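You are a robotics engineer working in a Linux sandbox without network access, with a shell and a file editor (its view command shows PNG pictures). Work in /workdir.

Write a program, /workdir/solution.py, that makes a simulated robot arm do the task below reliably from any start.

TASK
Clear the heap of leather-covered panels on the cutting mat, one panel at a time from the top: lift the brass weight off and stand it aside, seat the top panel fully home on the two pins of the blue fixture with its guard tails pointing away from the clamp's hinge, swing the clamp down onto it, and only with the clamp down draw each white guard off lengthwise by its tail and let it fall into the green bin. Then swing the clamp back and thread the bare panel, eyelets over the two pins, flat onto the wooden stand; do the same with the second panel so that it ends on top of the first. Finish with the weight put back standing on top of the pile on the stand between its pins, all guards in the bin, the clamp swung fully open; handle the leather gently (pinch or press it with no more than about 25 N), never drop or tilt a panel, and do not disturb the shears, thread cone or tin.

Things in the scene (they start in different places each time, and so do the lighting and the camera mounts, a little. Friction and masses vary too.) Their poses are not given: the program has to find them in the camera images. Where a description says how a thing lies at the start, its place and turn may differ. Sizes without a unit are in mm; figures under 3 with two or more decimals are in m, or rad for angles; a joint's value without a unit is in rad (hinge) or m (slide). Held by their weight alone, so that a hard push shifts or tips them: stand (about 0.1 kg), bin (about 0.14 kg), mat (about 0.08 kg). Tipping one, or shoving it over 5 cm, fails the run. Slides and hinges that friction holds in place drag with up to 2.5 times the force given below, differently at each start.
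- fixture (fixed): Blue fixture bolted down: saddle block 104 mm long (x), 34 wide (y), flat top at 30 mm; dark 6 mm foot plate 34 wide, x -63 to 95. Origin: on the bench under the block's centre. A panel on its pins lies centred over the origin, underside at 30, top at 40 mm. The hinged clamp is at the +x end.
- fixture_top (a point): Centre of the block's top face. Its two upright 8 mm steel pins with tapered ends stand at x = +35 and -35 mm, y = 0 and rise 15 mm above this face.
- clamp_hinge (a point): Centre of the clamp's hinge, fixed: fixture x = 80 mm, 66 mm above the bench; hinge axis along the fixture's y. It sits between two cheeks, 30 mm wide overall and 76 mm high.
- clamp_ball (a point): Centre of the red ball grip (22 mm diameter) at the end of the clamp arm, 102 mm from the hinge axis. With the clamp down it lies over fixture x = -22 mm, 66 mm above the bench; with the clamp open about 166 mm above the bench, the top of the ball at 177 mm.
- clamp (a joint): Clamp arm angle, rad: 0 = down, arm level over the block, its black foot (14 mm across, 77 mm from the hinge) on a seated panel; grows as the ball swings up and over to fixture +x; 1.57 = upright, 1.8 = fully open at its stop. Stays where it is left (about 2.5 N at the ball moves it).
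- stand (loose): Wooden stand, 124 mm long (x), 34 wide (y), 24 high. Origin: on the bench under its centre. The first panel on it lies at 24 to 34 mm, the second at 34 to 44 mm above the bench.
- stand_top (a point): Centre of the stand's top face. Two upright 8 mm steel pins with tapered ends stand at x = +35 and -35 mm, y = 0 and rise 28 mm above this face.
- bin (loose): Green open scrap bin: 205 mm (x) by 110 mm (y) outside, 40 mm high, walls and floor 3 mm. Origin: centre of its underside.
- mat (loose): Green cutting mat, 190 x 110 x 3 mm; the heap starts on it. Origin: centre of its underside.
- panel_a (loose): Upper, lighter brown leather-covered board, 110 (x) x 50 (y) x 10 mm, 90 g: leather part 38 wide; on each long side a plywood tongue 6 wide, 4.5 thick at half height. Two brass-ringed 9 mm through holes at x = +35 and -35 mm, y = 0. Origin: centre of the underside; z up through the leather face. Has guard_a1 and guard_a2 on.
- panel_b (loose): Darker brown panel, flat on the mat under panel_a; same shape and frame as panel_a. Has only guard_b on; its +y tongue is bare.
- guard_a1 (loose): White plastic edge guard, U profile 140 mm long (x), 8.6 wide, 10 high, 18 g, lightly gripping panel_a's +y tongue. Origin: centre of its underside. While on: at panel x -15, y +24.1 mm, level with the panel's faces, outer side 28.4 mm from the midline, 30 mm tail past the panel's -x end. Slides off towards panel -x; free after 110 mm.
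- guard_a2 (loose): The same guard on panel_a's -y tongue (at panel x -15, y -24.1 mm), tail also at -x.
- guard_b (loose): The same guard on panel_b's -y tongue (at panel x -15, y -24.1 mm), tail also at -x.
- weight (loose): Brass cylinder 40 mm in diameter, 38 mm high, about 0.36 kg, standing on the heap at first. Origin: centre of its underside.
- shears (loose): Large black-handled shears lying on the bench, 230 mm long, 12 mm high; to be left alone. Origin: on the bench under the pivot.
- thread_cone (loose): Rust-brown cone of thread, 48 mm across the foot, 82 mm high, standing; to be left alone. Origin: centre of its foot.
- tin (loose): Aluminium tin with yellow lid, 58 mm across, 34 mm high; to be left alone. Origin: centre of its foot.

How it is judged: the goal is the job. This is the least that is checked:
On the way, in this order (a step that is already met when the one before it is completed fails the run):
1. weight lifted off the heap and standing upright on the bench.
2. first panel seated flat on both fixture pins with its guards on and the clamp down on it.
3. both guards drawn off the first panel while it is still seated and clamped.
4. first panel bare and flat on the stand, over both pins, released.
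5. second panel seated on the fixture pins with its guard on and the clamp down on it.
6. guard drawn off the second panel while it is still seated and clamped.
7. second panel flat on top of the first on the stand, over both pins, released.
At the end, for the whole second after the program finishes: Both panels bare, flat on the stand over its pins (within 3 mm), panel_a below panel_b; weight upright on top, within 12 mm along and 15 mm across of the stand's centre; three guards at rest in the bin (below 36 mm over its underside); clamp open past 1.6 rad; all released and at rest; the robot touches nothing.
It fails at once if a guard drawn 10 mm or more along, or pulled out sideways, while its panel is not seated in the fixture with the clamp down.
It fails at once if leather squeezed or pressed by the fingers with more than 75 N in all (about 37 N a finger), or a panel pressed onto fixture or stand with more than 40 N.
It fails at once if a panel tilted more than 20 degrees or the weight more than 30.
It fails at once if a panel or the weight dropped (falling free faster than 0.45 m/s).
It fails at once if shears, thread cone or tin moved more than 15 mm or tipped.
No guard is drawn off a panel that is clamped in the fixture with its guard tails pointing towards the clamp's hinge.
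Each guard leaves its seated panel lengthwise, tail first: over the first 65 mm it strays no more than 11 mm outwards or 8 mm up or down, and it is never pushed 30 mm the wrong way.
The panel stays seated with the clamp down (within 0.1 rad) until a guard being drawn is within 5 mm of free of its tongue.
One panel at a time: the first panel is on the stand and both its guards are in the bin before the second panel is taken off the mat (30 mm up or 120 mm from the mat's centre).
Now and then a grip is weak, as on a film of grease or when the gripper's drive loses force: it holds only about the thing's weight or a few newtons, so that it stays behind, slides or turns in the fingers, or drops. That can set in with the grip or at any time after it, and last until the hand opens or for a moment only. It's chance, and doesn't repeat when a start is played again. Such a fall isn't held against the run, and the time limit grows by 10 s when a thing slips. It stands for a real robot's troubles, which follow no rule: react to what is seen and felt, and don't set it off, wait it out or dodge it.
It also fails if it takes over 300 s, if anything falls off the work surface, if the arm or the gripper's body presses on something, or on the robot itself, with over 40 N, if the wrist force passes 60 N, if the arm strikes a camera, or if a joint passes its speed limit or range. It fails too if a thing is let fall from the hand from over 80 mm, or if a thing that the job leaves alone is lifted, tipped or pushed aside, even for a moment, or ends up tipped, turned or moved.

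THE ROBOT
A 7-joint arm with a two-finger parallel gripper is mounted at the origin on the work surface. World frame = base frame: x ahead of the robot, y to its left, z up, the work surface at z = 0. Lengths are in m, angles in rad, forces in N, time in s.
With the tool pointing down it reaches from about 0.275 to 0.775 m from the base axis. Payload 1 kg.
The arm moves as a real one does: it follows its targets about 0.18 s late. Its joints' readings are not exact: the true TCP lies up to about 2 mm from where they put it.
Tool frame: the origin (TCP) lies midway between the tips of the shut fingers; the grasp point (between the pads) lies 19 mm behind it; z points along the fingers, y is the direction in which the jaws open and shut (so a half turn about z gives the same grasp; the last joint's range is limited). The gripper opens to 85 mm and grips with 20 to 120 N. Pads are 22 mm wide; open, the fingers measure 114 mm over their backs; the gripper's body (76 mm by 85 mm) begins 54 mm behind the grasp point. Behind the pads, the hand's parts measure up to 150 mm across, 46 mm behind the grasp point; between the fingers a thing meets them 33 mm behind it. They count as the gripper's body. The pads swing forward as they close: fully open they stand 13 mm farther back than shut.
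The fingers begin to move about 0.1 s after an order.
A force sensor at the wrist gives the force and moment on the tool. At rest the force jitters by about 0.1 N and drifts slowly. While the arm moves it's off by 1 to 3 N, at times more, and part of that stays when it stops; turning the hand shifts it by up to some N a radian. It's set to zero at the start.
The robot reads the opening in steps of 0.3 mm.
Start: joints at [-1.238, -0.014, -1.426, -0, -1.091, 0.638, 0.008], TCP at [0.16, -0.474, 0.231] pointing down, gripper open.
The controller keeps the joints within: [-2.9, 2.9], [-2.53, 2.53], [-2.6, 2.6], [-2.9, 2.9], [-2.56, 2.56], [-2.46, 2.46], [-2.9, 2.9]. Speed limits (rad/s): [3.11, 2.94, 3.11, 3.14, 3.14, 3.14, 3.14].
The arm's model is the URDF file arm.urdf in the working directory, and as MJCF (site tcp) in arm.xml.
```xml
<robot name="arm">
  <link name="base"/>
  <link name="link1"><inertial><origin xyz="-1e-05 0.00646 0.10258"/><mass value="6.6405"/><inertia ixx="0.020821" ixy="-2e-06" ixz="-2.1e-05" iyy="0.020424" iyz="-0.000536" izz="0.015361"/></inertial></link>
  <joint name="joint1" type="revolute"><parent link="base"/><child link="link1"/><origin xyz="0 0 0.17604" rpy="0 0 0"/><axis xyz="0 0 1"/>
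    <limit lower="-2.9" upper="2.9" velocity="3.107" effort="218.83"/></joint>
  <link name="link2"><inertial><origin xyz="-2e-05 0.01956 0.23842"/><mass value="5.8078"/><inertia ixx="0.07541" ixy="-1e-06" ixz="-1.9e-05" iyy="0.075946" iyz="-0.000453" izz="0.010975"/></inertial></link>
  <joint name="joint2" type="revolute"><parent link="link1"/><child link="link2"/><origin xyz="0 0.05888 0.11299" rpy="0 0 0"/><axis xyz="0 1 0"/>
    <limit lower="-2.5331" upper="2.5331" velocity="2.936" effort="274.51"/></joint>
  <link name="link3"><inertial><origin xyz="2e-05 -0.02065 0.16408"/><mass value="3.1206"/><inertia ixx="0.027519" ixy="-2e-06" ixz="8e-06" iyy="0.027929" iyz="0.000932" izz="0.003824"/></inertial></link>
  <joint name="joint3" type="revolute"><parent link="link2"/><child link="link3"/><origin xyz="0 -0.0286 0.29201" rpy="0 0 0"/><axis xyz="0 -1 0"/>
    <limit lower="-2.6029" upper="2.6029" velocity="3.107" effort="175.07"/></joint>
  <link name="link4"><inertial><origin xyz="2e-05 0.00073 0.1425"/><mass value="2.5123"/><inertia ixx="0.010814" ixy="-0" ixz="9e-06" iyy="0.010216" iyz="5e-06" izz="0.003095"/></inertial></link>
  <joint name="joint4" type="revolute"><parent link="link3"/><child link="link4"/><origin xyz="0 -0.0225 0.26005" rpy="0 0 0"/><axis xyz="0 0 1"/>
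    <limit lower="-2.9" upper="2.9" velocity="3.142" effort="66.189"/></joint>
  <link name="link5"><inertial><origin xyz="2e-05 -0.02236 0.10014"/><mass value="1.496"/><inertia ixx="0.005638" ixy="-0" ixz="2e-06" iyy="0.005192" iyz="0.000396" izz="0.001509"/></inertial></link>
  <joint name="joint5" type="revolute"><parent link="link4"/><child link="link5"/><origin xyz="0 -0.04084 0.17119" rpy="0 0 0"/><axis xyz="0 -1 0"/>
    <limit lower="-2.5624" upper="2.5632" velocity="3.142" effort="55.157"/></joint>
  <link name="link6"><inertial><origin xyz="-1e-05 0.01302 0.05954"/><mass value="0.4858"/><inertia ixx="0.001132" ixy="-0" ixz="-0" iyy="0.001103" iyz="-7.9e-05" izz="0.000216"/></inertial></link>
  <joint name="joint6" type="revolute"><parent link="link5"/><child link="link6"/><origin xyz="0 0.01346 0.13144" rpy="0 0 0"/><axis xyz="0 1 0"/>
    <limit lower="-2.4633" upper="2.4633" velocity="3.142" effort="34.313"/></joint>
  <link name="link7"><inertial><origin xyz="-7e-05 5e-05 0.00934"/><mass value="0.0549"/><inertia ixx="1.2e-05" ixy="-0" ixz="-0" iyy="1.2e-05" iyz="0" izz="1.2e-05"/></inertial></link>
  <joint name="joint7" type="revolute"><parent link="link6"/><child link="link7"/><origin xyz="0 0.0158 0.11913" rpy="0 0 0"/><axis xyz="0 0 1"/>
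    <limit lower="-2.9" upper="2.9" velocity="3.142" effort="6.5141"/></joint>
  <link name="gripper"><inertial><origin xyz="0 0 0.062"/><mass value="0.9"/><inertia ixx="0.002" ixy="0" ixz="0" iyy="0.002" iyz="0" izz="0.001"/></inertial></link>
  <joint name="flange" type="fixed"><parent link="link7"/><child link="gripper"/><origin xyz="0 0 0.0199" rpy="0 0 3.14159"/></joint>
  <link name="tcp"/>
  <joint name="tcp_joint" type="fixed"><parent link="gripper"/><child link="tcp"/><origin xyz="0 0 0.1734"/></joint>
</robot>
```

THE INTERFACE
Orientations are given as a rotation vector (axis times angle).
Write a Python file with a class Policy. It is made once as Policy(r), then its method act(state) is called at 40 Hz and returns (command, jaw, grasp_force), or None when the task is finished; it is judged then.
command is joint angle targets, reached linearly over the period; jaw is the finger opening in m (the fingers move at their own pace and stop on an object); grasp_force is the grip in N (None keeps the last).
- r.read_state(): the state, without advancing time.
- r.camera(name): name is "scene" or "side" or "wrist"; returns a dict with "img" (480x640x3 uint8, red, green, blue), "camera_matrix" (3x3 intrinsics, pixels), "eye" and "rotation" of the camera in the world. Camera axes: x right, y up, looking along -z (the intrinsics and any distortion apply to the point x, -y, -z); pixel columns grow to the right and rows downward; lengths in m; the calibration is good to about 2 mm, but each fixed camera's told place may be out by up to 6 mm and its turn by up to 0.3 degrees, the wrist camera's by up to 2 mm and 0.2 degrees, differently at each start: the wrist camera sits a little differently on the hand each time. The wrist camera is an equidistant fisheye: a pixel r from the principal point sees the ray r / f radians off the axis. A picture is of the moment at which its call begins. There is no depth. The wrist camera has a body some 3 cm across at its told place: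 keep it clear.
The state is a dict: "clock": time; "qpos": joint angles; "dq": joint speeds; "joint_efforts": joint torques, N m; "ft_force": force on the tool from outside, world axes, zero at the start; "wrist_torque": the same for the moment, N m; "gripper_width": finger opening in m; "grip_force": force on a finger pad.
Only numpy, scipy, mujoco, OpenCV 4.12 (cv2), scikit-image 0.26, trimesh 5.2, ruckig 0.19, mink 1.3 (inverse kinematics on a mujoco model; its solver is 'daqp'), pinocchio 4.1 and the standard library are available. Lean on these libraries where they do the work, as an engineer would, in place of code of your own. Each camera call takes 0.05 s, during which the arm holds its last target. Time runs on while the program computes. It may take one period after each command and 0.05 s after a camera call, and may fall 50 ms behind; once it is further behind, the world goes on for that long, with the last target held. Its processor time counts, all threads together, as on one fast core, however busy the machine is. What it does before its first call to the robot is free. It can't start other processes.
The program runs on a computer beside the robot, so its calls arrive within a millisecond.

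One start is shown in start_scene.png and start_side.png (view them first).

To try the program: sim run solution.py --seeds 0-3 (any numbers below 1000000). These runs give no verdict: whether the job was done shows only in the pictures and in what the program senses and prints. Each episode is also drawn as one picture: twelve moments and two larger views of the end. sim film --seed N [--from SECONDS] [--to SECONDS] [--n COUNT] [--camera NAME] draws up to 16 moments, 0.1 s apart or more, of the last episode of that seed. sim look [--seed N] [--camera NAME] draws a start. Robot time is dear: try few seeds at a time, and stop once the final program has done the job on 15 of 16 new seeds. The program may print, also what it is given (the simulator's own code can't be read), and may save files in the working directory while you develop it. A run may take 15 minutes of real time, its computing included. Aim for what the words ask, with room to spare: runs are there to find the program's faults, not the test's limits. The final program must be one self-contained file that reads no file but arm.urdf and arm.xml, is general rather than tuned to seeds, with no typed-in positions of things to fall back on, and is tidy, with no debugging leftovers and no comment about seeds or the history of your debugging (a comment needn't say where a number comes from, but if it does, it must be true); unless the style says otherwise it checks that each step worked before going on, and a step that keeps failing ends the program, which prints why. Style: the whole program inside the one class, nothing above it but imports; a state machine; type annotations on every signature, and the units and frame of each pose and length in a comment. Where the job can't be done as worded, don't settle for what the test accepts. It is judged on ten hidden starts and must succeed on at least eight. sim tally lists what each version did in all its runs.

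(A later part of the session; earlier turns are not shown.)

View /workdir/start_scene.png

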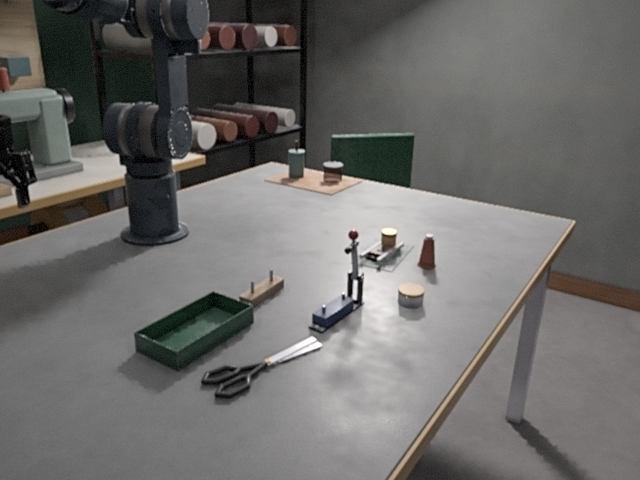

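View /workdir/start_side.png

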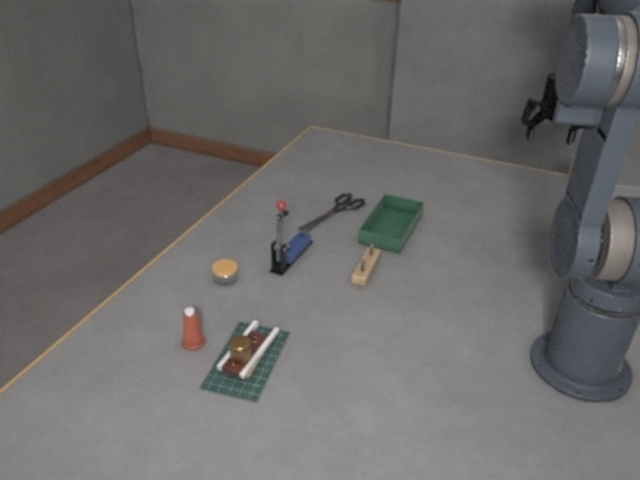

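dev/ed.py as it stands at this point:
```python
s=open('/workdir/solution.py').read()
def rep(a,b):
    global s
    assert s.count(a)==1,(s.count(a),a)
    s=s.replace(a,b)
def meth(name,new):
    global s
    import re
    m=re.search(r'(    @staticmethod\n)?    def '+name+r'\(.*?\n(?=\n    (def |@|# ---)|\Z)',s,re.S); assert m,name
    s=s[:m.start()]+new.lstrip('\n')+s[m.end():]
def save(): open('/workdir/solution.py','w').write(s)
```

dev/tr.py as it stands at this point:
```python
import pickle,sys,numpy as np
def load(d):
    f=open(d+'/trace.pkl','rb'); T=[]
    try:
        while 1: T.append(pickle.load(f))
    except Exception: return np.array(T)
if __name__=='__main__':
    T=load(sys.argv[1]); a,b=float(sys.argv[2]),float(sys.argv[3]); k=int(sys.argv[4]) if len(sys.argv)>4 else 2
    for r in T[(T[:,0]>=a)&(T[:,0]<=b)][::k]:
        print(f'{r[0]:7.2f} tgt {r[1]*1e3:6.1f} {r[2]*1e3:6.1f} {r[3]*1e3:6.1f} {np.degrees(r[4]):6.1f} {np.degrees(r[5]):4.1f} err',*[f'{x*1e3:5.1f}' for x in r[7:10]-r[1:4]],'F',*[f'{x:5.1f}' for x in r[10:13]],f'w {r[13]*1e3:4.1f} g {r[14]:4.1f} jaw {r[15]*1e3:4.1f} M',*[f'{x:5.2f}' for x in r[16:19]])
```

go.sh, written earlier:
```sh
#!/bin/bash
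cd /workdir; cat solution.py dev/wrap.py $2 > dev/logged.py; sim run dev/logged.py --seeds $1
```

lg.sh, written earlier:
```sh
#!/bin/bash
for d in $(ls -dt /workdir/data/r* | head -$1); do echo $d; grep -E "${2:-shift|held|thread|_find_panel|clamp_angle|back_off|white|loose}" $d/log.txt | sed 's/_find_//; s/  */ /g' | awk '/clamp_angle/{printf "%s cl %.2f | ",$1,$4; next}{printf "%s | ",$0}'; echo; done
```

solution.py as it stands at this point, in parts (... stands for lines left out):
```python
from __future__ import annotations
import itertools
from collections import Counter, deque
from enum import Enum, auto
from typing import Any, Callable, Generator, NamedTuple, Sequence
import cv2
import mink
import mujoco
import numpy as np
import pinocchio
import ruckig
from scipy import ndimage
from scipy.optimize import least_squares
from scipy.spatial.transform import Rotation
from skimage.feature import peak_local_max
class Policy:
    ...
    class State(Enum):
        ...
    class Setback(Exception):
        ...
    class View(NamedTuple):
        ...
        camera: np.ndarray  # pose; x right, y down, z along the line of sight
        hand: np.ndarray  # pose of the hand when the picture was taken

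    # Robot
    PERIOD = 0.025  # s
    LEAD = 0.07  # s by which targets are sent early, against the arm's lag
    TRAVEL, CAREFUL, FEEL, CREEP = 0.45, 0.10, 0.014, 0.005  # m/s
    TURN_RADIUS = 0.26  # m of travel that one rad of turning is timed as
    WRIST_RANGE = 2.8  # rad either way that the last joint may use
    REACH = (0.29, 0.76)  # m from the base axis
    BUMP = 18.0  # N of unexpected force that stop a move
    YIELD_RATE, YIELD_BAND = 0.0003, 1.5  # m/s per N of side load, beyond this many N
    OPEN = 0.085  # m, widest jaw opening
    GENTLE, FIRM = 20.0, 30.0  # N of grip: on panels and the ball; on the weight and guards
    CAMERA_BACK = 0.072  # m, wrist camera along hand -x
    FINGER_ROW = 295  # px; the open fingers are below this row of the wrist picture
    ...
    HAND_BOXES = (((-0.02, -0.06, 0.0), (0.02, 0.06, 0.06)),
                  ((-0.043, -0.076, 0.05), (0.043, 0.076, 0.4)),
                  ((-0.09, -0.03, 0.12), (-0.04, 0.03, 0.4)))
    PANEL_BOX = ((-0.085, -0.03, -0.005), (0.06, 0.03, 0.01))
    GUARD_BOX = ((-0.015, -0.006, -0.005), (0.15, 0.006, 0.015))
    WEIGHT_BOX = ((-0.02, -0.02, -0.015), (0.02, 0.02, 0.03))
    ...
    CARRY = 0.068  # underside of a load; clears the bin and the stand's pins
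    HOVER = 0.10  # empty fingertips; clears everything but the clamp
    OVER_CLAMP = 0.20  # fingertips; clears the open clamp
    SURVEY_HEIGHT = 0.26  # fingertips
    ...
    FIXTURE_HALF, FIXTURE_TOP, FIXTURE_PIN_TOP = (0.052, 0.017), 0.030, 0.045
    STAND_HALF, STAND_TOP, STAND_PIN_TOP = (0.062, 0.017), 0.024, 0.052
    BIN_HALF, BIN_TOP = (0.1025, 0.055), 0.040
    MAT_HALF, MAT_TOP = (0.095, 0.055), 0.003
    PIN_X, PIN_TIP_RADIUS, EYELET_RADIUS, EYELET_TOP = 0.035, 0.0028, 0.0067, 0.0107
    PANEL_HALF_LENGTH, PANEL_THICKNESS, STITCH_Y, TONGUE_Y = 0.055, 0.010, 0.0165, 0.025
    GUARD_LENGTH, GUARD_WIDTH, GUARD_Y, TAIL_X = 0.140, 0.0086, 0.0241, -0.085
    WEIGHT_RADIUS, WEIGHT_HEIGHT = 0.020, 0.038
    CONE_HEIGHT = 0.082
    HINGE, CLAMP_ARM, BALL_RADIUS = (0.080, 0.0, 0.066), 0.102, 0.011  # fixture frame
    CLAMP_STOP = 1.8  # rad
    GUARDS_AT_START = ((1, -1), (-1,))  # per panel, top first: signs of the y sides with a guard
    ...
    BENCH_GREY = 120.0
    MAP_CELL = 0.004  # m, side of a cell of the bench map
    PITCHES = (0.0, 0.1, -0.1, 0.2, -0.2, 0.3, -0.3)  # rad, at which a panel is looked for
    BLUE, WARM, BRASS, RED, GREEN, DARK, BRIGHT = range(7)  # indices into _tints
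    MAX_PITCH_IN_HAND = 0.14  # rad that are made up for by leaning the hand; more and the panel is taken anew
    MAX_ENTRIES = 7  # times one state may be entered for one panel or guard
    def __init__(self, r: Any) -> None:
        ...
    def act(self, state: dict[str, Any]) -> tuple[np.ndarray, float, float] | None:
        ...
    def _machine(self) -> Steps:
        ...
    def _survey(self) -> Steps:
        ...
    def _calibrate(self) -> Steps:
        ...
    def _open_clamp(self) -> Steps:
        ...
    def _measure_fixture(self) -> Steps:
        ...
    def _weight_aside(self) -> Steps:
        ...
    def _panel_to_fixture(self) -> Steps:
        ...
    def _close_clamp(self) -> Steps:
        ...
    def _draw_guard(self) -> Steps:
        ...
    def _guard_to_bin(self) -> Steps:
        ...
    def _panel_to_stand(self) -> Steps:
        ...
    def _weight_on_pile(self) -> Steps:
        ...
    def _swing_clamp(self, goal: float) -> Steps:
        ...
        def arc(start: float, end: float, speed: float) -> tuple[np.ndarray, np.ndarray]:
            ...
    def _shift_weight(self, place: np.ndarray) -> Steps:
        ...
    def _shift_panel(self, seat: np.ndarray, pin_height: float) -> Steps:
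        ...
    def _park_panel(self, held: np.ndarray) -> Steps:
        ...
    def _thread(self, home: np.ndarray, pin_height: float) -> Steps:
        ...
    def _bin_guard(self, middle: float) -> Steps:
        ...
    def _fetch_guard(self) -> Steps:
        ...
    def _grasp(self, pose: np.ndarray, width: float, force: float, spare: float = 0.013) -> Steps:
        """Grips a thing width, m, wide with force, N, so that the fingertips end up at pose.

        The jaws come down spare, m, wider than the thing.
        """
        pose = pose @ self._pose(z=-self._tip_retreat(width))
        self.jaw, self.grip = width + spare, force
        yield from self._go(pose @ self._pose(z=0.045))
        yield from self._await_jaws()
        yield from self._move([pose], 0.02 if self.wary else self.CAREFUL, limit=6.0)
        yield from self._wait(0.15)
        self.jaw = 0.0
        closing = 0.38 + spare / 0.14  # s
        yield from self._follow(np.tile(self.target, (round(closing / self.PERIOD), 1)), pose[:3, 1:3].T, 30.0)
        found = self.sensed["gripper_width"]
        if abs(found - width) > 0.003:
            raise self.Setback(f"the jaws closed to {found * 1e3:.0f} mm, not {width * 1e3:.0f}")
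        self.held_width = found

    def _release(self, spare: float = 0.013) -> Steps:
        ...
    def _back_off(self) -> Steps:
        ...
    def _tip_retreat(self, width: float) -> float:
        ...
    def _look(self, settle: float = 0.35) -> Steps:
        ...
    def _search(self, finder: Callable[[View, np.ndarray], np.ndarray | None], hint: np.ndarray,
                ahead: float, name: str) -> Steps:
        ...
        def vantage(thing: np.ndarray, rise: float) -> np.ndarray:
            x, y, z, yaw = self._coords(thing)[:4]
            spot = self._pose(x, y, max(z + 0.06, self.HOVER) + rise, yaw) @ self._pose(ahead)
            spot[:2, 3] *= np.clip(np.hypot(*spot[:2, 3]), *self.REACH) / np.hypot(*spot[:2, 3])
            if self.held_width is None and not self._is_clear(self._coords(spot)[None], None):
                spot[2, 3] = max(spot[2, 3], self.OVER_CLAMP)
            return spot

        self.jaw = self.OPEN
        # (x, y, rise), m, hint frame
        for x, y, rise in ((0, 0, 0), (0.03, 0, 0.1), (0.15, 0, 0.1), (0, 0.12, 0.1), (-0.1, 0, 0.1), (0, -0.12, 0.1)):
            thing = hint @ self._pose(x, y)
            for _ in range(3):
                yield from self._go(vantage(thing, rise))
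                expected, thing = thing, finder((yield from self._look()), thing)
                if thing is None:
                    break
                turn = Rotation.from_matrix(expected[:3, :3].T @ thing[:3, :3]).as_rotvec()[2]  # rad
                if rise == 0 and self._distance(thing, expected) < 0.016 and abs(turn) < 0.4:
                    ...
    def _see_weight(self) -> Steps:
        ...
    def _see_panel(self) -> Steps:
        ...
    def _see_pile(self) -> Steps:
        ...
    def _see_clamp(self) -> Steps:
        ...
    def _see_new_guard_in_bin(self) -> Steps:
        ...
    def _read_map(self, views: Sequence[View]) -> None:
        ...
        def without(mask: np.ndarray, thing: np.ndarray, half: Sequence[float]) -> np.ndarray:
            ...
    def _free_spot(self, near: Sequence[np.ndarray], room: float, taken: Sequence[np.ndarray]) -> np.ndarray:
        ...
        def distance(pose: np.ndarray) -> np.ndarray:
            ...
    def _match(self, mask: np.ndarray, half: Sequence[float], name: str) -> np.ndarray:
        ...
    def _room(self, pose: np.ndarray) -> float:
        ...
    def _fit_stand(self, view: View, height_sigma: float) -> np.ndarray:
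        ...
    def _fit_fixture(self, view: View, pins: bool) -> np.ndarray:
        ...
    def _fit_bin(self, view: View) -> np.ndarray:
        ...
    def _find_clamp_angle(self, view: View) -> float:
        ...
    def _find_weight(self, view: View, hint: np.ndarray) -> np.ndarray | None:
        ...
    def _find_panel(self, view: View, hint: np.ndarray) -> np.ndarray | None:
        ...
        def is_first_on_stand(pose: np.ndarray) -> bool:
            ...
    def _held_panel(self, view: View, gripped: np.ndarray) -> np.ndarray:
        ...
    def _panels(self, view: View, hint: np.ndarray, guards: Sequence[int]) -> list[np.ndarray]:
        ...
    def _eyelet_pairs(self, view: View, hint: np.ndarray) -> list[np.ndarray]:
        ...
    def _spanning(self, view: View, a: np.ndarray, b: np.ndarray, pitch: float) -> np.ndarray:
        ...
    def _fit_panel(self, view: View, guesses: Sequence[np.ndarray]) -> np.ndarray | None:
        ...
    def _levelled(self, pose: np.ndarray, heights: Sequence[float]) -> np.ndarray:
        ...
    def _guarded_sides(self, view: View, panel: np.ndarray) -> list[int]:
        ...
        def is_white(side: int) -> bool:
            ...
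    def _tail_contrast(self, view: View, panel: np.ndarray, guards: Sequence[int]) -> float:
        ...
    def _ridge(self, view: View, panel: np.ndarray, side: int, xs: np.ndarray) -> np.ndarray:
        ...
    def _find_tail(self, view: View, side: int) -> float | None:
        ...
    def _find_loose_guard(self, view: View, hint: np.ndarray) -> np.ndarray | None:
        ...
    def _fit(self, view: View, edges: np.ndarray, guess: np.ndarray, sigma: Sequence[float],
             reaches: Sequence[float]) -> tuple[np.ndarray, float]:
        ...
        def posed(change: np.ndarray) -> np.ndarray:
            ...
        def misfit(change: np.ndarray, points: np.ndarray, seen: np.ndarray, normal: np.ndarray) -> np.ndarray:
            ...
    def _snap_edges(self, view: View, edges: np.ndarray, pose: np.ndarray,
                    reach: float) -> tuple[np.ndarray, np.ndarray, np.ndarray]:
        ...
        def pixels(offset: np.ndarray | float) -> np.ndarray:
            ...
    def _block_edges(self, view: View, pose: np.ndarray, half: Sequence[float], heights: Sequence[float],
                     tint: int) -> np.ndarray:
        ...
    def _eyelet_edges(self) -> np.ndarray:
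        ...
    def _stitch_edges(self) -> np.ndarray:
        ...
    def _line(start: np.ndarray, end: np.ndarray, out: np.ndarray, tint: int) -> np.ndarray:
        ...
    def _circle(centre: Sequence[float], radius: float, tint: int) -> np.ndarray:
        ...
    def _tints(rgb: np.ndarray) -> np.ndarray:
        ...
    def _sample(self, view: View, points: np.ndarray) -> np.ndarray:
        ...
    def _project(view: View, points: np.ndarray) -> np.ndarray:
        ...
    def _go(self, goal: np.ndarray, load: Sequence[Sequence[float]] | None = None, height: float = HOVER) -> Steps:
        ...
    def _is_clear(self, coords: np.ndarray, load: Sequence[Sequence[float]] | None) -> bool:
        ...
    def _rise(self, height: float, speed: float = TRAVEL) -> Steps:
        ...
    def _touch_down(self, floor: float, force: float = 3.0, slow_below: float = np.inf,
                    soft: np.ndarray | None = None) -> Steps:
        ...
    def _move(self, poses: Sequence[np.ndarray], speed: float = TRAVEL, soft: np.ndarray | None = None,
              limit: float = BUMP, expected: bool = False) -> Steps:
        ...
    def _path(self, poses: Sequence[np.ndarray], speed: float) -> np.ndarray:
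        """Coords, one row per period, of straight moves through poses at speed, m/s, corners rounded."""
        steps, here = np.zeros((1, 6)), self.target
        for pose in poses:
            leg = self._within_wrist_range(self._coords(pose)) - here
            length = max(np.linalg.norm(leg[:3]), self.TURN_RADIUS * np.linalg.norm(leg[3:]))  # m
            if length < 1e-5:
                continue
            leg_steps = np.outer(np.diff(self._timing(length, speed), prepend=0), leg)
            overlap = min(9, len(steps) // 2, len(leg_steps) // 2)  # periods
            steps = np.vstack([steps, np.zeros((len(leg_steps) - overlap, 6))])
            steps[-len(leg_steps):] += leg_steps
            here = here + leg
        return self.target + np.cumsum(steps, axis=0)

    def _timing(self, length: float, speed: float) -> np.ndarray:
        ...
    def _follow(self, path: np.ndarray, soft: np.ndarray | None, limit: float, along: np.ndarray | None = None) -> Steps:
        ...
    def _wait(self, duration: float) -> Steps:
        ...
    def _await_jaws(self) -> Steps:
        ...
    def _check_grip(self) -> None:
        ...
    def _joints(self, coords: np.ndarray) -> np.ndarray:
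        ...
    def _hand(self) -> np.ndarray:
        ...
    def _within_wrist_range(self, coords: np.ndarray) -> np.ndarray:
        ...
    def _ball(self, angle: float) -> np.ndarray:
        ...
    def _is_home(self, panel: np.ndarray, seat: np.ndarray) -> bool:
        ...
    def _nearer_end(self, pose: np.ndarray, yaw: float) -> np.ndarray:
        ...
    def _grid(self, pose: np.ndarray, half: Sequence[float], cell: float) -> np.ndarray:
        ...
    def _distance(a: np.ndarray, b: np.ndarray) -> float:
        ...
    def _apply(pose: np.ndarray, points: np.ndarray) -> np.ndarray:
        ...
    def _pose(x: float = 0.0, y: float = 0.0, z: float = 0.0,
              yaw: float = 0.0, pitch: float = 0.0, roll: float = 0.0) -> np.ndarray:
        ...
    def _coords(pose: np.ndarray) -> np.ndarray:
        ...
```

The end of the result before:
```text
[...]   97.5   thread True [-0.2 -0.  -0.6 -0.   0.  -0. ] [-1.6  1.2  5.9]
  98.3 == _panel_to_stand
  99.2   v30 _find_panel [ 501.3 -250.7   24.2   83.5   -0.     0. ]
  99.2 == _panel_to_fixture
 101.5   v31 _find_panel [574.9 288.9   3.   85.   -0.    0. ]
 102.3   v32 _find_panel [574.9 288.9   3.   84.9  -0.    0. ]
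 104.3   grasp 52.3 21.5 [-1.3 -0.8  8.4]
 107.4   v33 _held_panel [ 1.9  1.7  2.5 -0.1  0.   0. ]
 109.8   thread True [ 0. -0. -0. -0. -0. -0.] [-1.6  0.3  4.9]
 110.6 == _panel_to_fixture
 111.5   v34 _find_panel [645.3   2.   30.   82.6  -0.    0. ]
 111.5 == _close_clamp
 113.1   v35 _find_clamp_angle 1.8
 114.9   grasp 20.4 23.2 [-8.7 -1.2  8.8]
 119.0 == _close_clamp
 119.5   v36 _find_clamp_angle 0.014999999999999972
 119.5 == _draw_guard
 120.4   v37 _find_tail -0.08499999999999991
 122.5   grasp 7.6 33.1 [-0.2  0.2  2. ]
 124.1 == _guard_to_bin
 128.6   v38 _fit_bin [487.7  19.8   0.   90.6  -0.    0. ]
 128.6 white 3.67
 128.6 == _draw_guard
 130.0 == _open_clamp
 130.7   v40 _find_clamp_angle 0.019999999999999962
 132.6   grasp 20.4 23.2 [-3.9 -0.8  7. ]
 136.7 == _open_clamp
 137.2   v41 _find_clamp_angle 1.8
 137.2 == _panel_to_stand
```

```bash
cd /workdir/dev; python - <<'E'
from ed import *
rep("TURN_RADIUS = 0.26","TURN_RADIUS = 0.22")
rep("""            length = max(np.linalg.norm(leg[:3]), self.TURN_RADIUS * np.linalg.norm(leg[3:]))  # m
""","""            swing = np.arctan2(*(here + leg)[1::-1]) - np.arctan2(*here[1::-1])  # rad, about the base axis
            turn = max(np.linalg.norm(leg[3:]), abs(leg[3] - swing), abs(swing))  # rad
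            length = max(np.linalg.norm(leg[:3]), self.TURN_RADIUS * turn)  # m
""")
rep("self._distance(thing, expected) < 0.016","self._distance(thing, expected) < 0.024")
rep("""        self.held_width = found
""","""        if self.sensed["grip_force"] < force / 2:
            raise self.Setback("the grip is weak")
        self.held_width = found
""")
save()
E
cd ..; time dev/go.sh 2,8,20,21; dev/lg.sh 4 "shift|held|thread|back_off|white|loose|None"
```

```text
seed 2: ran (150.83 s, 1.16 s of it while the program computed)
  peaks (forces smoothed over 0.04 s; joint_speed as a share of its limit): {'wrist_N': 20.76, 'joint_speed': 0.66}
  printed:
    data/r222800174_26032
    Job done after 149 s.
seed 8: ran (151.92 s, 1.4 s of it while the program computed)
  peaks (forces smoothed over 0.04 s; joint_speed as a share of its limit): {'wrist_N': 24.17, 'joint_speed': 0.63}
  printed:
    data/r222800174_26034
    Job done after 151 s.
seed 20: ran (158.4 s, 0.88 s of it while the program computed)
  peaks (forces smoothed over 0.04 s; joint_speed as a share of its limit): {'wrist_N': 20.86, 'joint_speed': 0.63}
  printed:
    data/r222800264_26037
    66.7 s, DRAW_GUARD: the grip is weak.
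    Job done after 157 s.
seed 21: ran (155.08 s, 1.98 s of it while the program computed)
  peaks (forces smoothed over 0.04 s; joint_speed as a share of its limit): {'wrist_N': 20.54, 'joint_speed': 0.63}
  printed:
    data/r222800391_26042
    Job done after 154 s.
seed 2 drawn, picture: /workdir/pics/film_17_2.png
seed 8 drawn, picture: /workdir/pics/film_17_8.png
seed 20 drawn, picture: /workdir/pics/film_17_20.png
seed 21 drawn, picture: /workdir/pics/film_17_21.png
4 run
/workdir/data/r222800264_26037
 14.5 shift [ 0.68 0.12 -1.45] tip 1.3 |  42.0 v13 _held_panel [ 3.7 0.4 3.1 0.2 -0. 0. ] |  44.4 thread True [-0.1 -0.1 0.3 -0. -0. -0. ] [-1.1 0. 5.5] |  62.9 white 1.25 |  66.7 == _back_off |  78.6 white 2.34 |  95.0 v27 _held_panel [-0.6 0.3 4.2 0.4 -0. 0. ] |  98.4 thread True [-0.1 -0. -0.3 0. 0. 0. ] [-1.9 -0.1 8.3] |  106.3 v30 _held_panel [ 1.2 1.9 2.5 0. -0. 0. ] |  108.7 thread True [-0.1 -0.1 0.3 0. 0. -0. ] [-0.8 -0. 5.3] |  127.2 white 3.63 |  143.7 v41 _held_panel [-0.5 0.3 4.2 0.2 -0. 0. ] |  146.3 thread True [-0.1 -0. -0.3 -0. 0. -0. ] [-2. -1.1 8.4] | 
/workdir/data/r222800174_26034
 14.6 shift [ 0.31 0.61 -1.63] tip 1.43 |  41.1 v13 _held_panel [ 4. 0.1 3.1 -0.1 0. 0. ] |  43.4 thread True [-0.1 -0.1 0.5 0. 0. -0. ] [-1.2 0. 5. ] |  61.9 white 1.14 |  72.0 white 2.41 |  88.5 v26 _held_panel [-0.1 0.1 4.2 -0.1 0. 0. ] |  92.0 thread True [-0.2 -0.1 -0.7 0. 0. -0. ] [-1.5 -0.1 6.9] |  100.3 v29 _held_panel [ 1.8 1.6 2.5 0. -0. 0. ] |  102.6 thread True [ 0.1 -0.1 0.4 -0. -0. -0. ] [-1.5 0.3 5.1] |  121.0 white 3.58 |  137.3 v40 _held_panel [-0.1 0.1 4.2 0.2 -0. 0. ] |  140.1 thread True [ 0. -0.1 -0.8 0. -0. -0. ] [-1.5 -0.4 6.7] | 
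/workdir/data/r222800391_26042
 14.4 shift [ 1.6 0.07 -1.34] tip 1.41 |  42.4 v13 _held_panel [ 4.4 0.3 3.1 0.1 -0. 0. ] |  45.0 thread True [ 0. -0. 0.1 -0. -0. -0. ] [-1. -0.5 5.1] |  63.9 white 1.28 |  73.9 white 2.4 |  90.7 v26 _held_panel [-0.4 0.3 4.2 0.4 -0. 0. ] |  94.1 thread True [-0.1 -0.1 -0.2 0. 0. -0. ] [-1.7 -0.5 7.9] |  102.2 v29 _held_panel [ 1.5 1.8 2.5 0. -0. 0. ] |  104.6 thread True [-0.1 -0.1 0. -0. -0. 0. ] [-1.2 -0.5 5.3] |  123.3 white 3.69 |  140.2 v40 _held_panel [-0.3 0.3 4.2 0.3 -0. 0. ] |  143.1 thread True [-0.1 -0.1 -0.2 0. 0. -0. ] [-1.5 -0.9 7.2] | 
/workdir/data/r222800174_26032
 14.7 shift [-0.42 -0.37 -1.68] tip 1.35 |  40.4 v13 _held_panel [ 4.4 0.1 3.1 -0. 0. 0. ] |  42.7 thread True [-0. -0.1 0.2 -0. 0. -0. ] [-1.1 -0.1 6. ] |  60.8 white 1.18 |  70.2 white 2.47 |  86.5 v26 _held_panel [-0.2 -0. 4.2 0.1 -0. 0. ] |  89.8 thread True [-0.1 -0.1 -0.3 0. 0. -0. ] [-1.5 1.6 8.3] |  98.3 v29 _held_panel [ 1.6 1.6 2.5 0. -0. 0. ] |  100.7 thread True [-0.2 -0.1 0.2 -0. -0. -0. ] [-1.5 1.5 5.7] |  119.0 white 3.81 |  135.4 v40 _held_panel [-0.2 -0. 4.2 0.2 -0. 0. ] |  138.1 thread True [-0.1 -0.1 -0.3 -0. 0. -0. ] [-1. 1.7 7.3] | 

real	7m45.859s
user	0m0.064s
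sys	0m0.019s
```

View /workdir/pics/film_17_21.png

```bash
cd /workdir; python -c "import matplotlib" ; cat > dev/plot.py <<'E'
import sys,cv2,numpy as np
from tr import load
def plot(d,W=2000,H=330):
    T=load(d); im=np.full((H,W,3),255,'u1'); x=(T[:,0]/165*W).astype(int)
    for v in(-10,0,10,20,30): cv2.line(im,(0,int(220-v*6)),(W,int(220-v*6)),(210,210,210))
    for t in range(0,165,10): cv2.putText(im,str(t),(int(t/165*W),H-4),0,.45,(0,0,0))
    for y,c in((T[:,14],(200,200,120)),(T[:,3]*100-17,(160,160,160)),(T[:,10],(0,0,255)),(T[:,11],(0,160,0)),(T[:,12],(255,0,0))): cv2.polylines(im,[np.c_[x,220-y*6].astype(int)],False,c)
    return im
cv2.imwrite('m.png',np.vstack([plot(d) for d in sys.argv[1:]]))
E
python dev/plot.py $(ls -dt data/r* | head -4)
```

View /workdir/m.png

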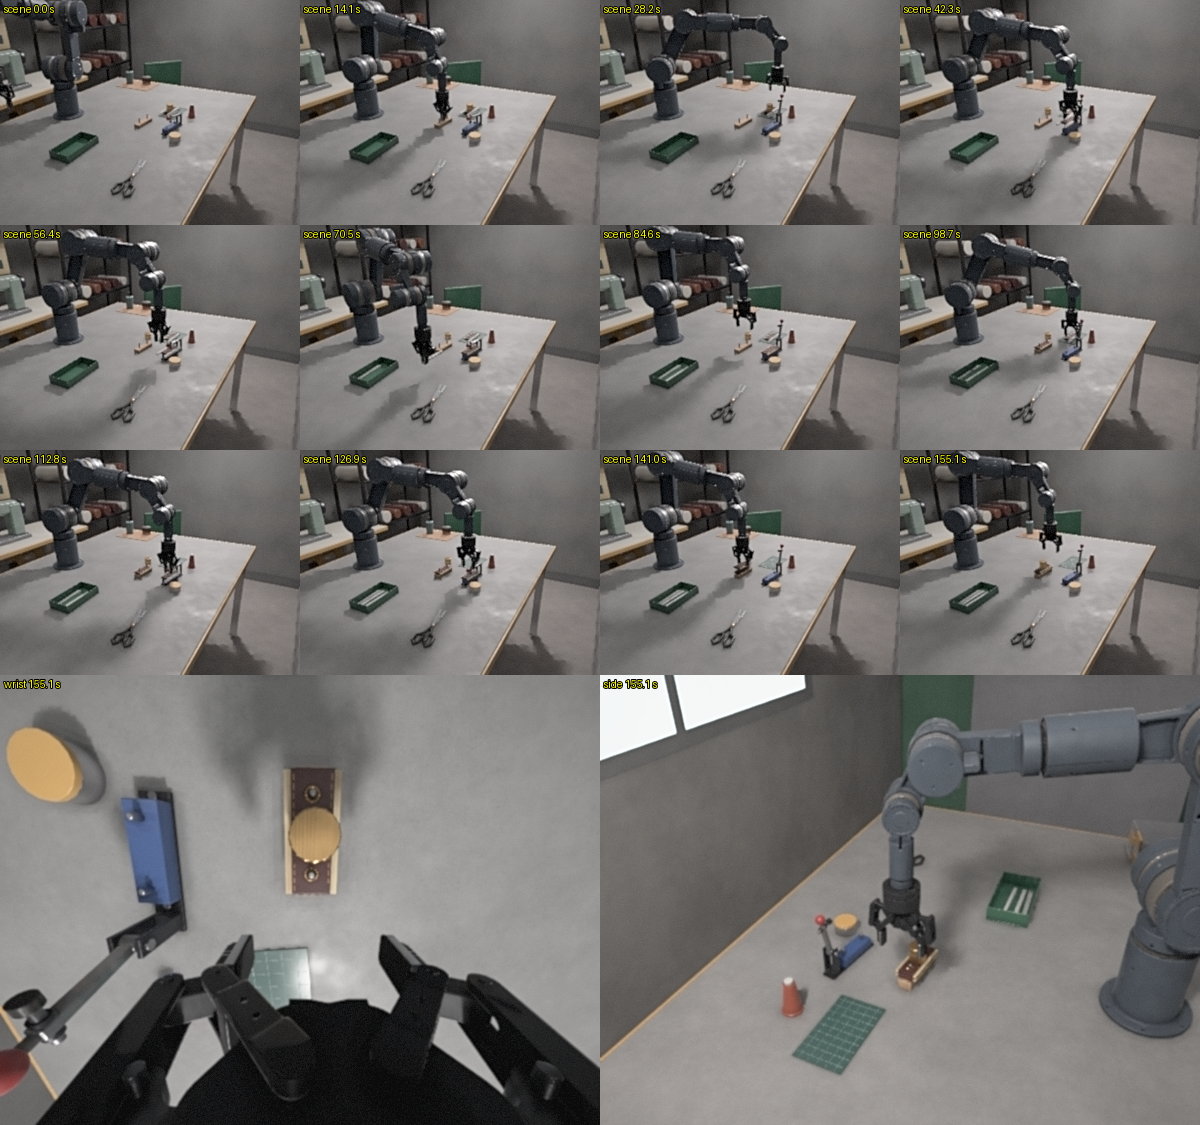

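```text
Traceback (most recent call last):
  File "<string>", line 1, in <module>
    import matplotlib
ModuleNotFoundError: No module named 'matplotlib'
```

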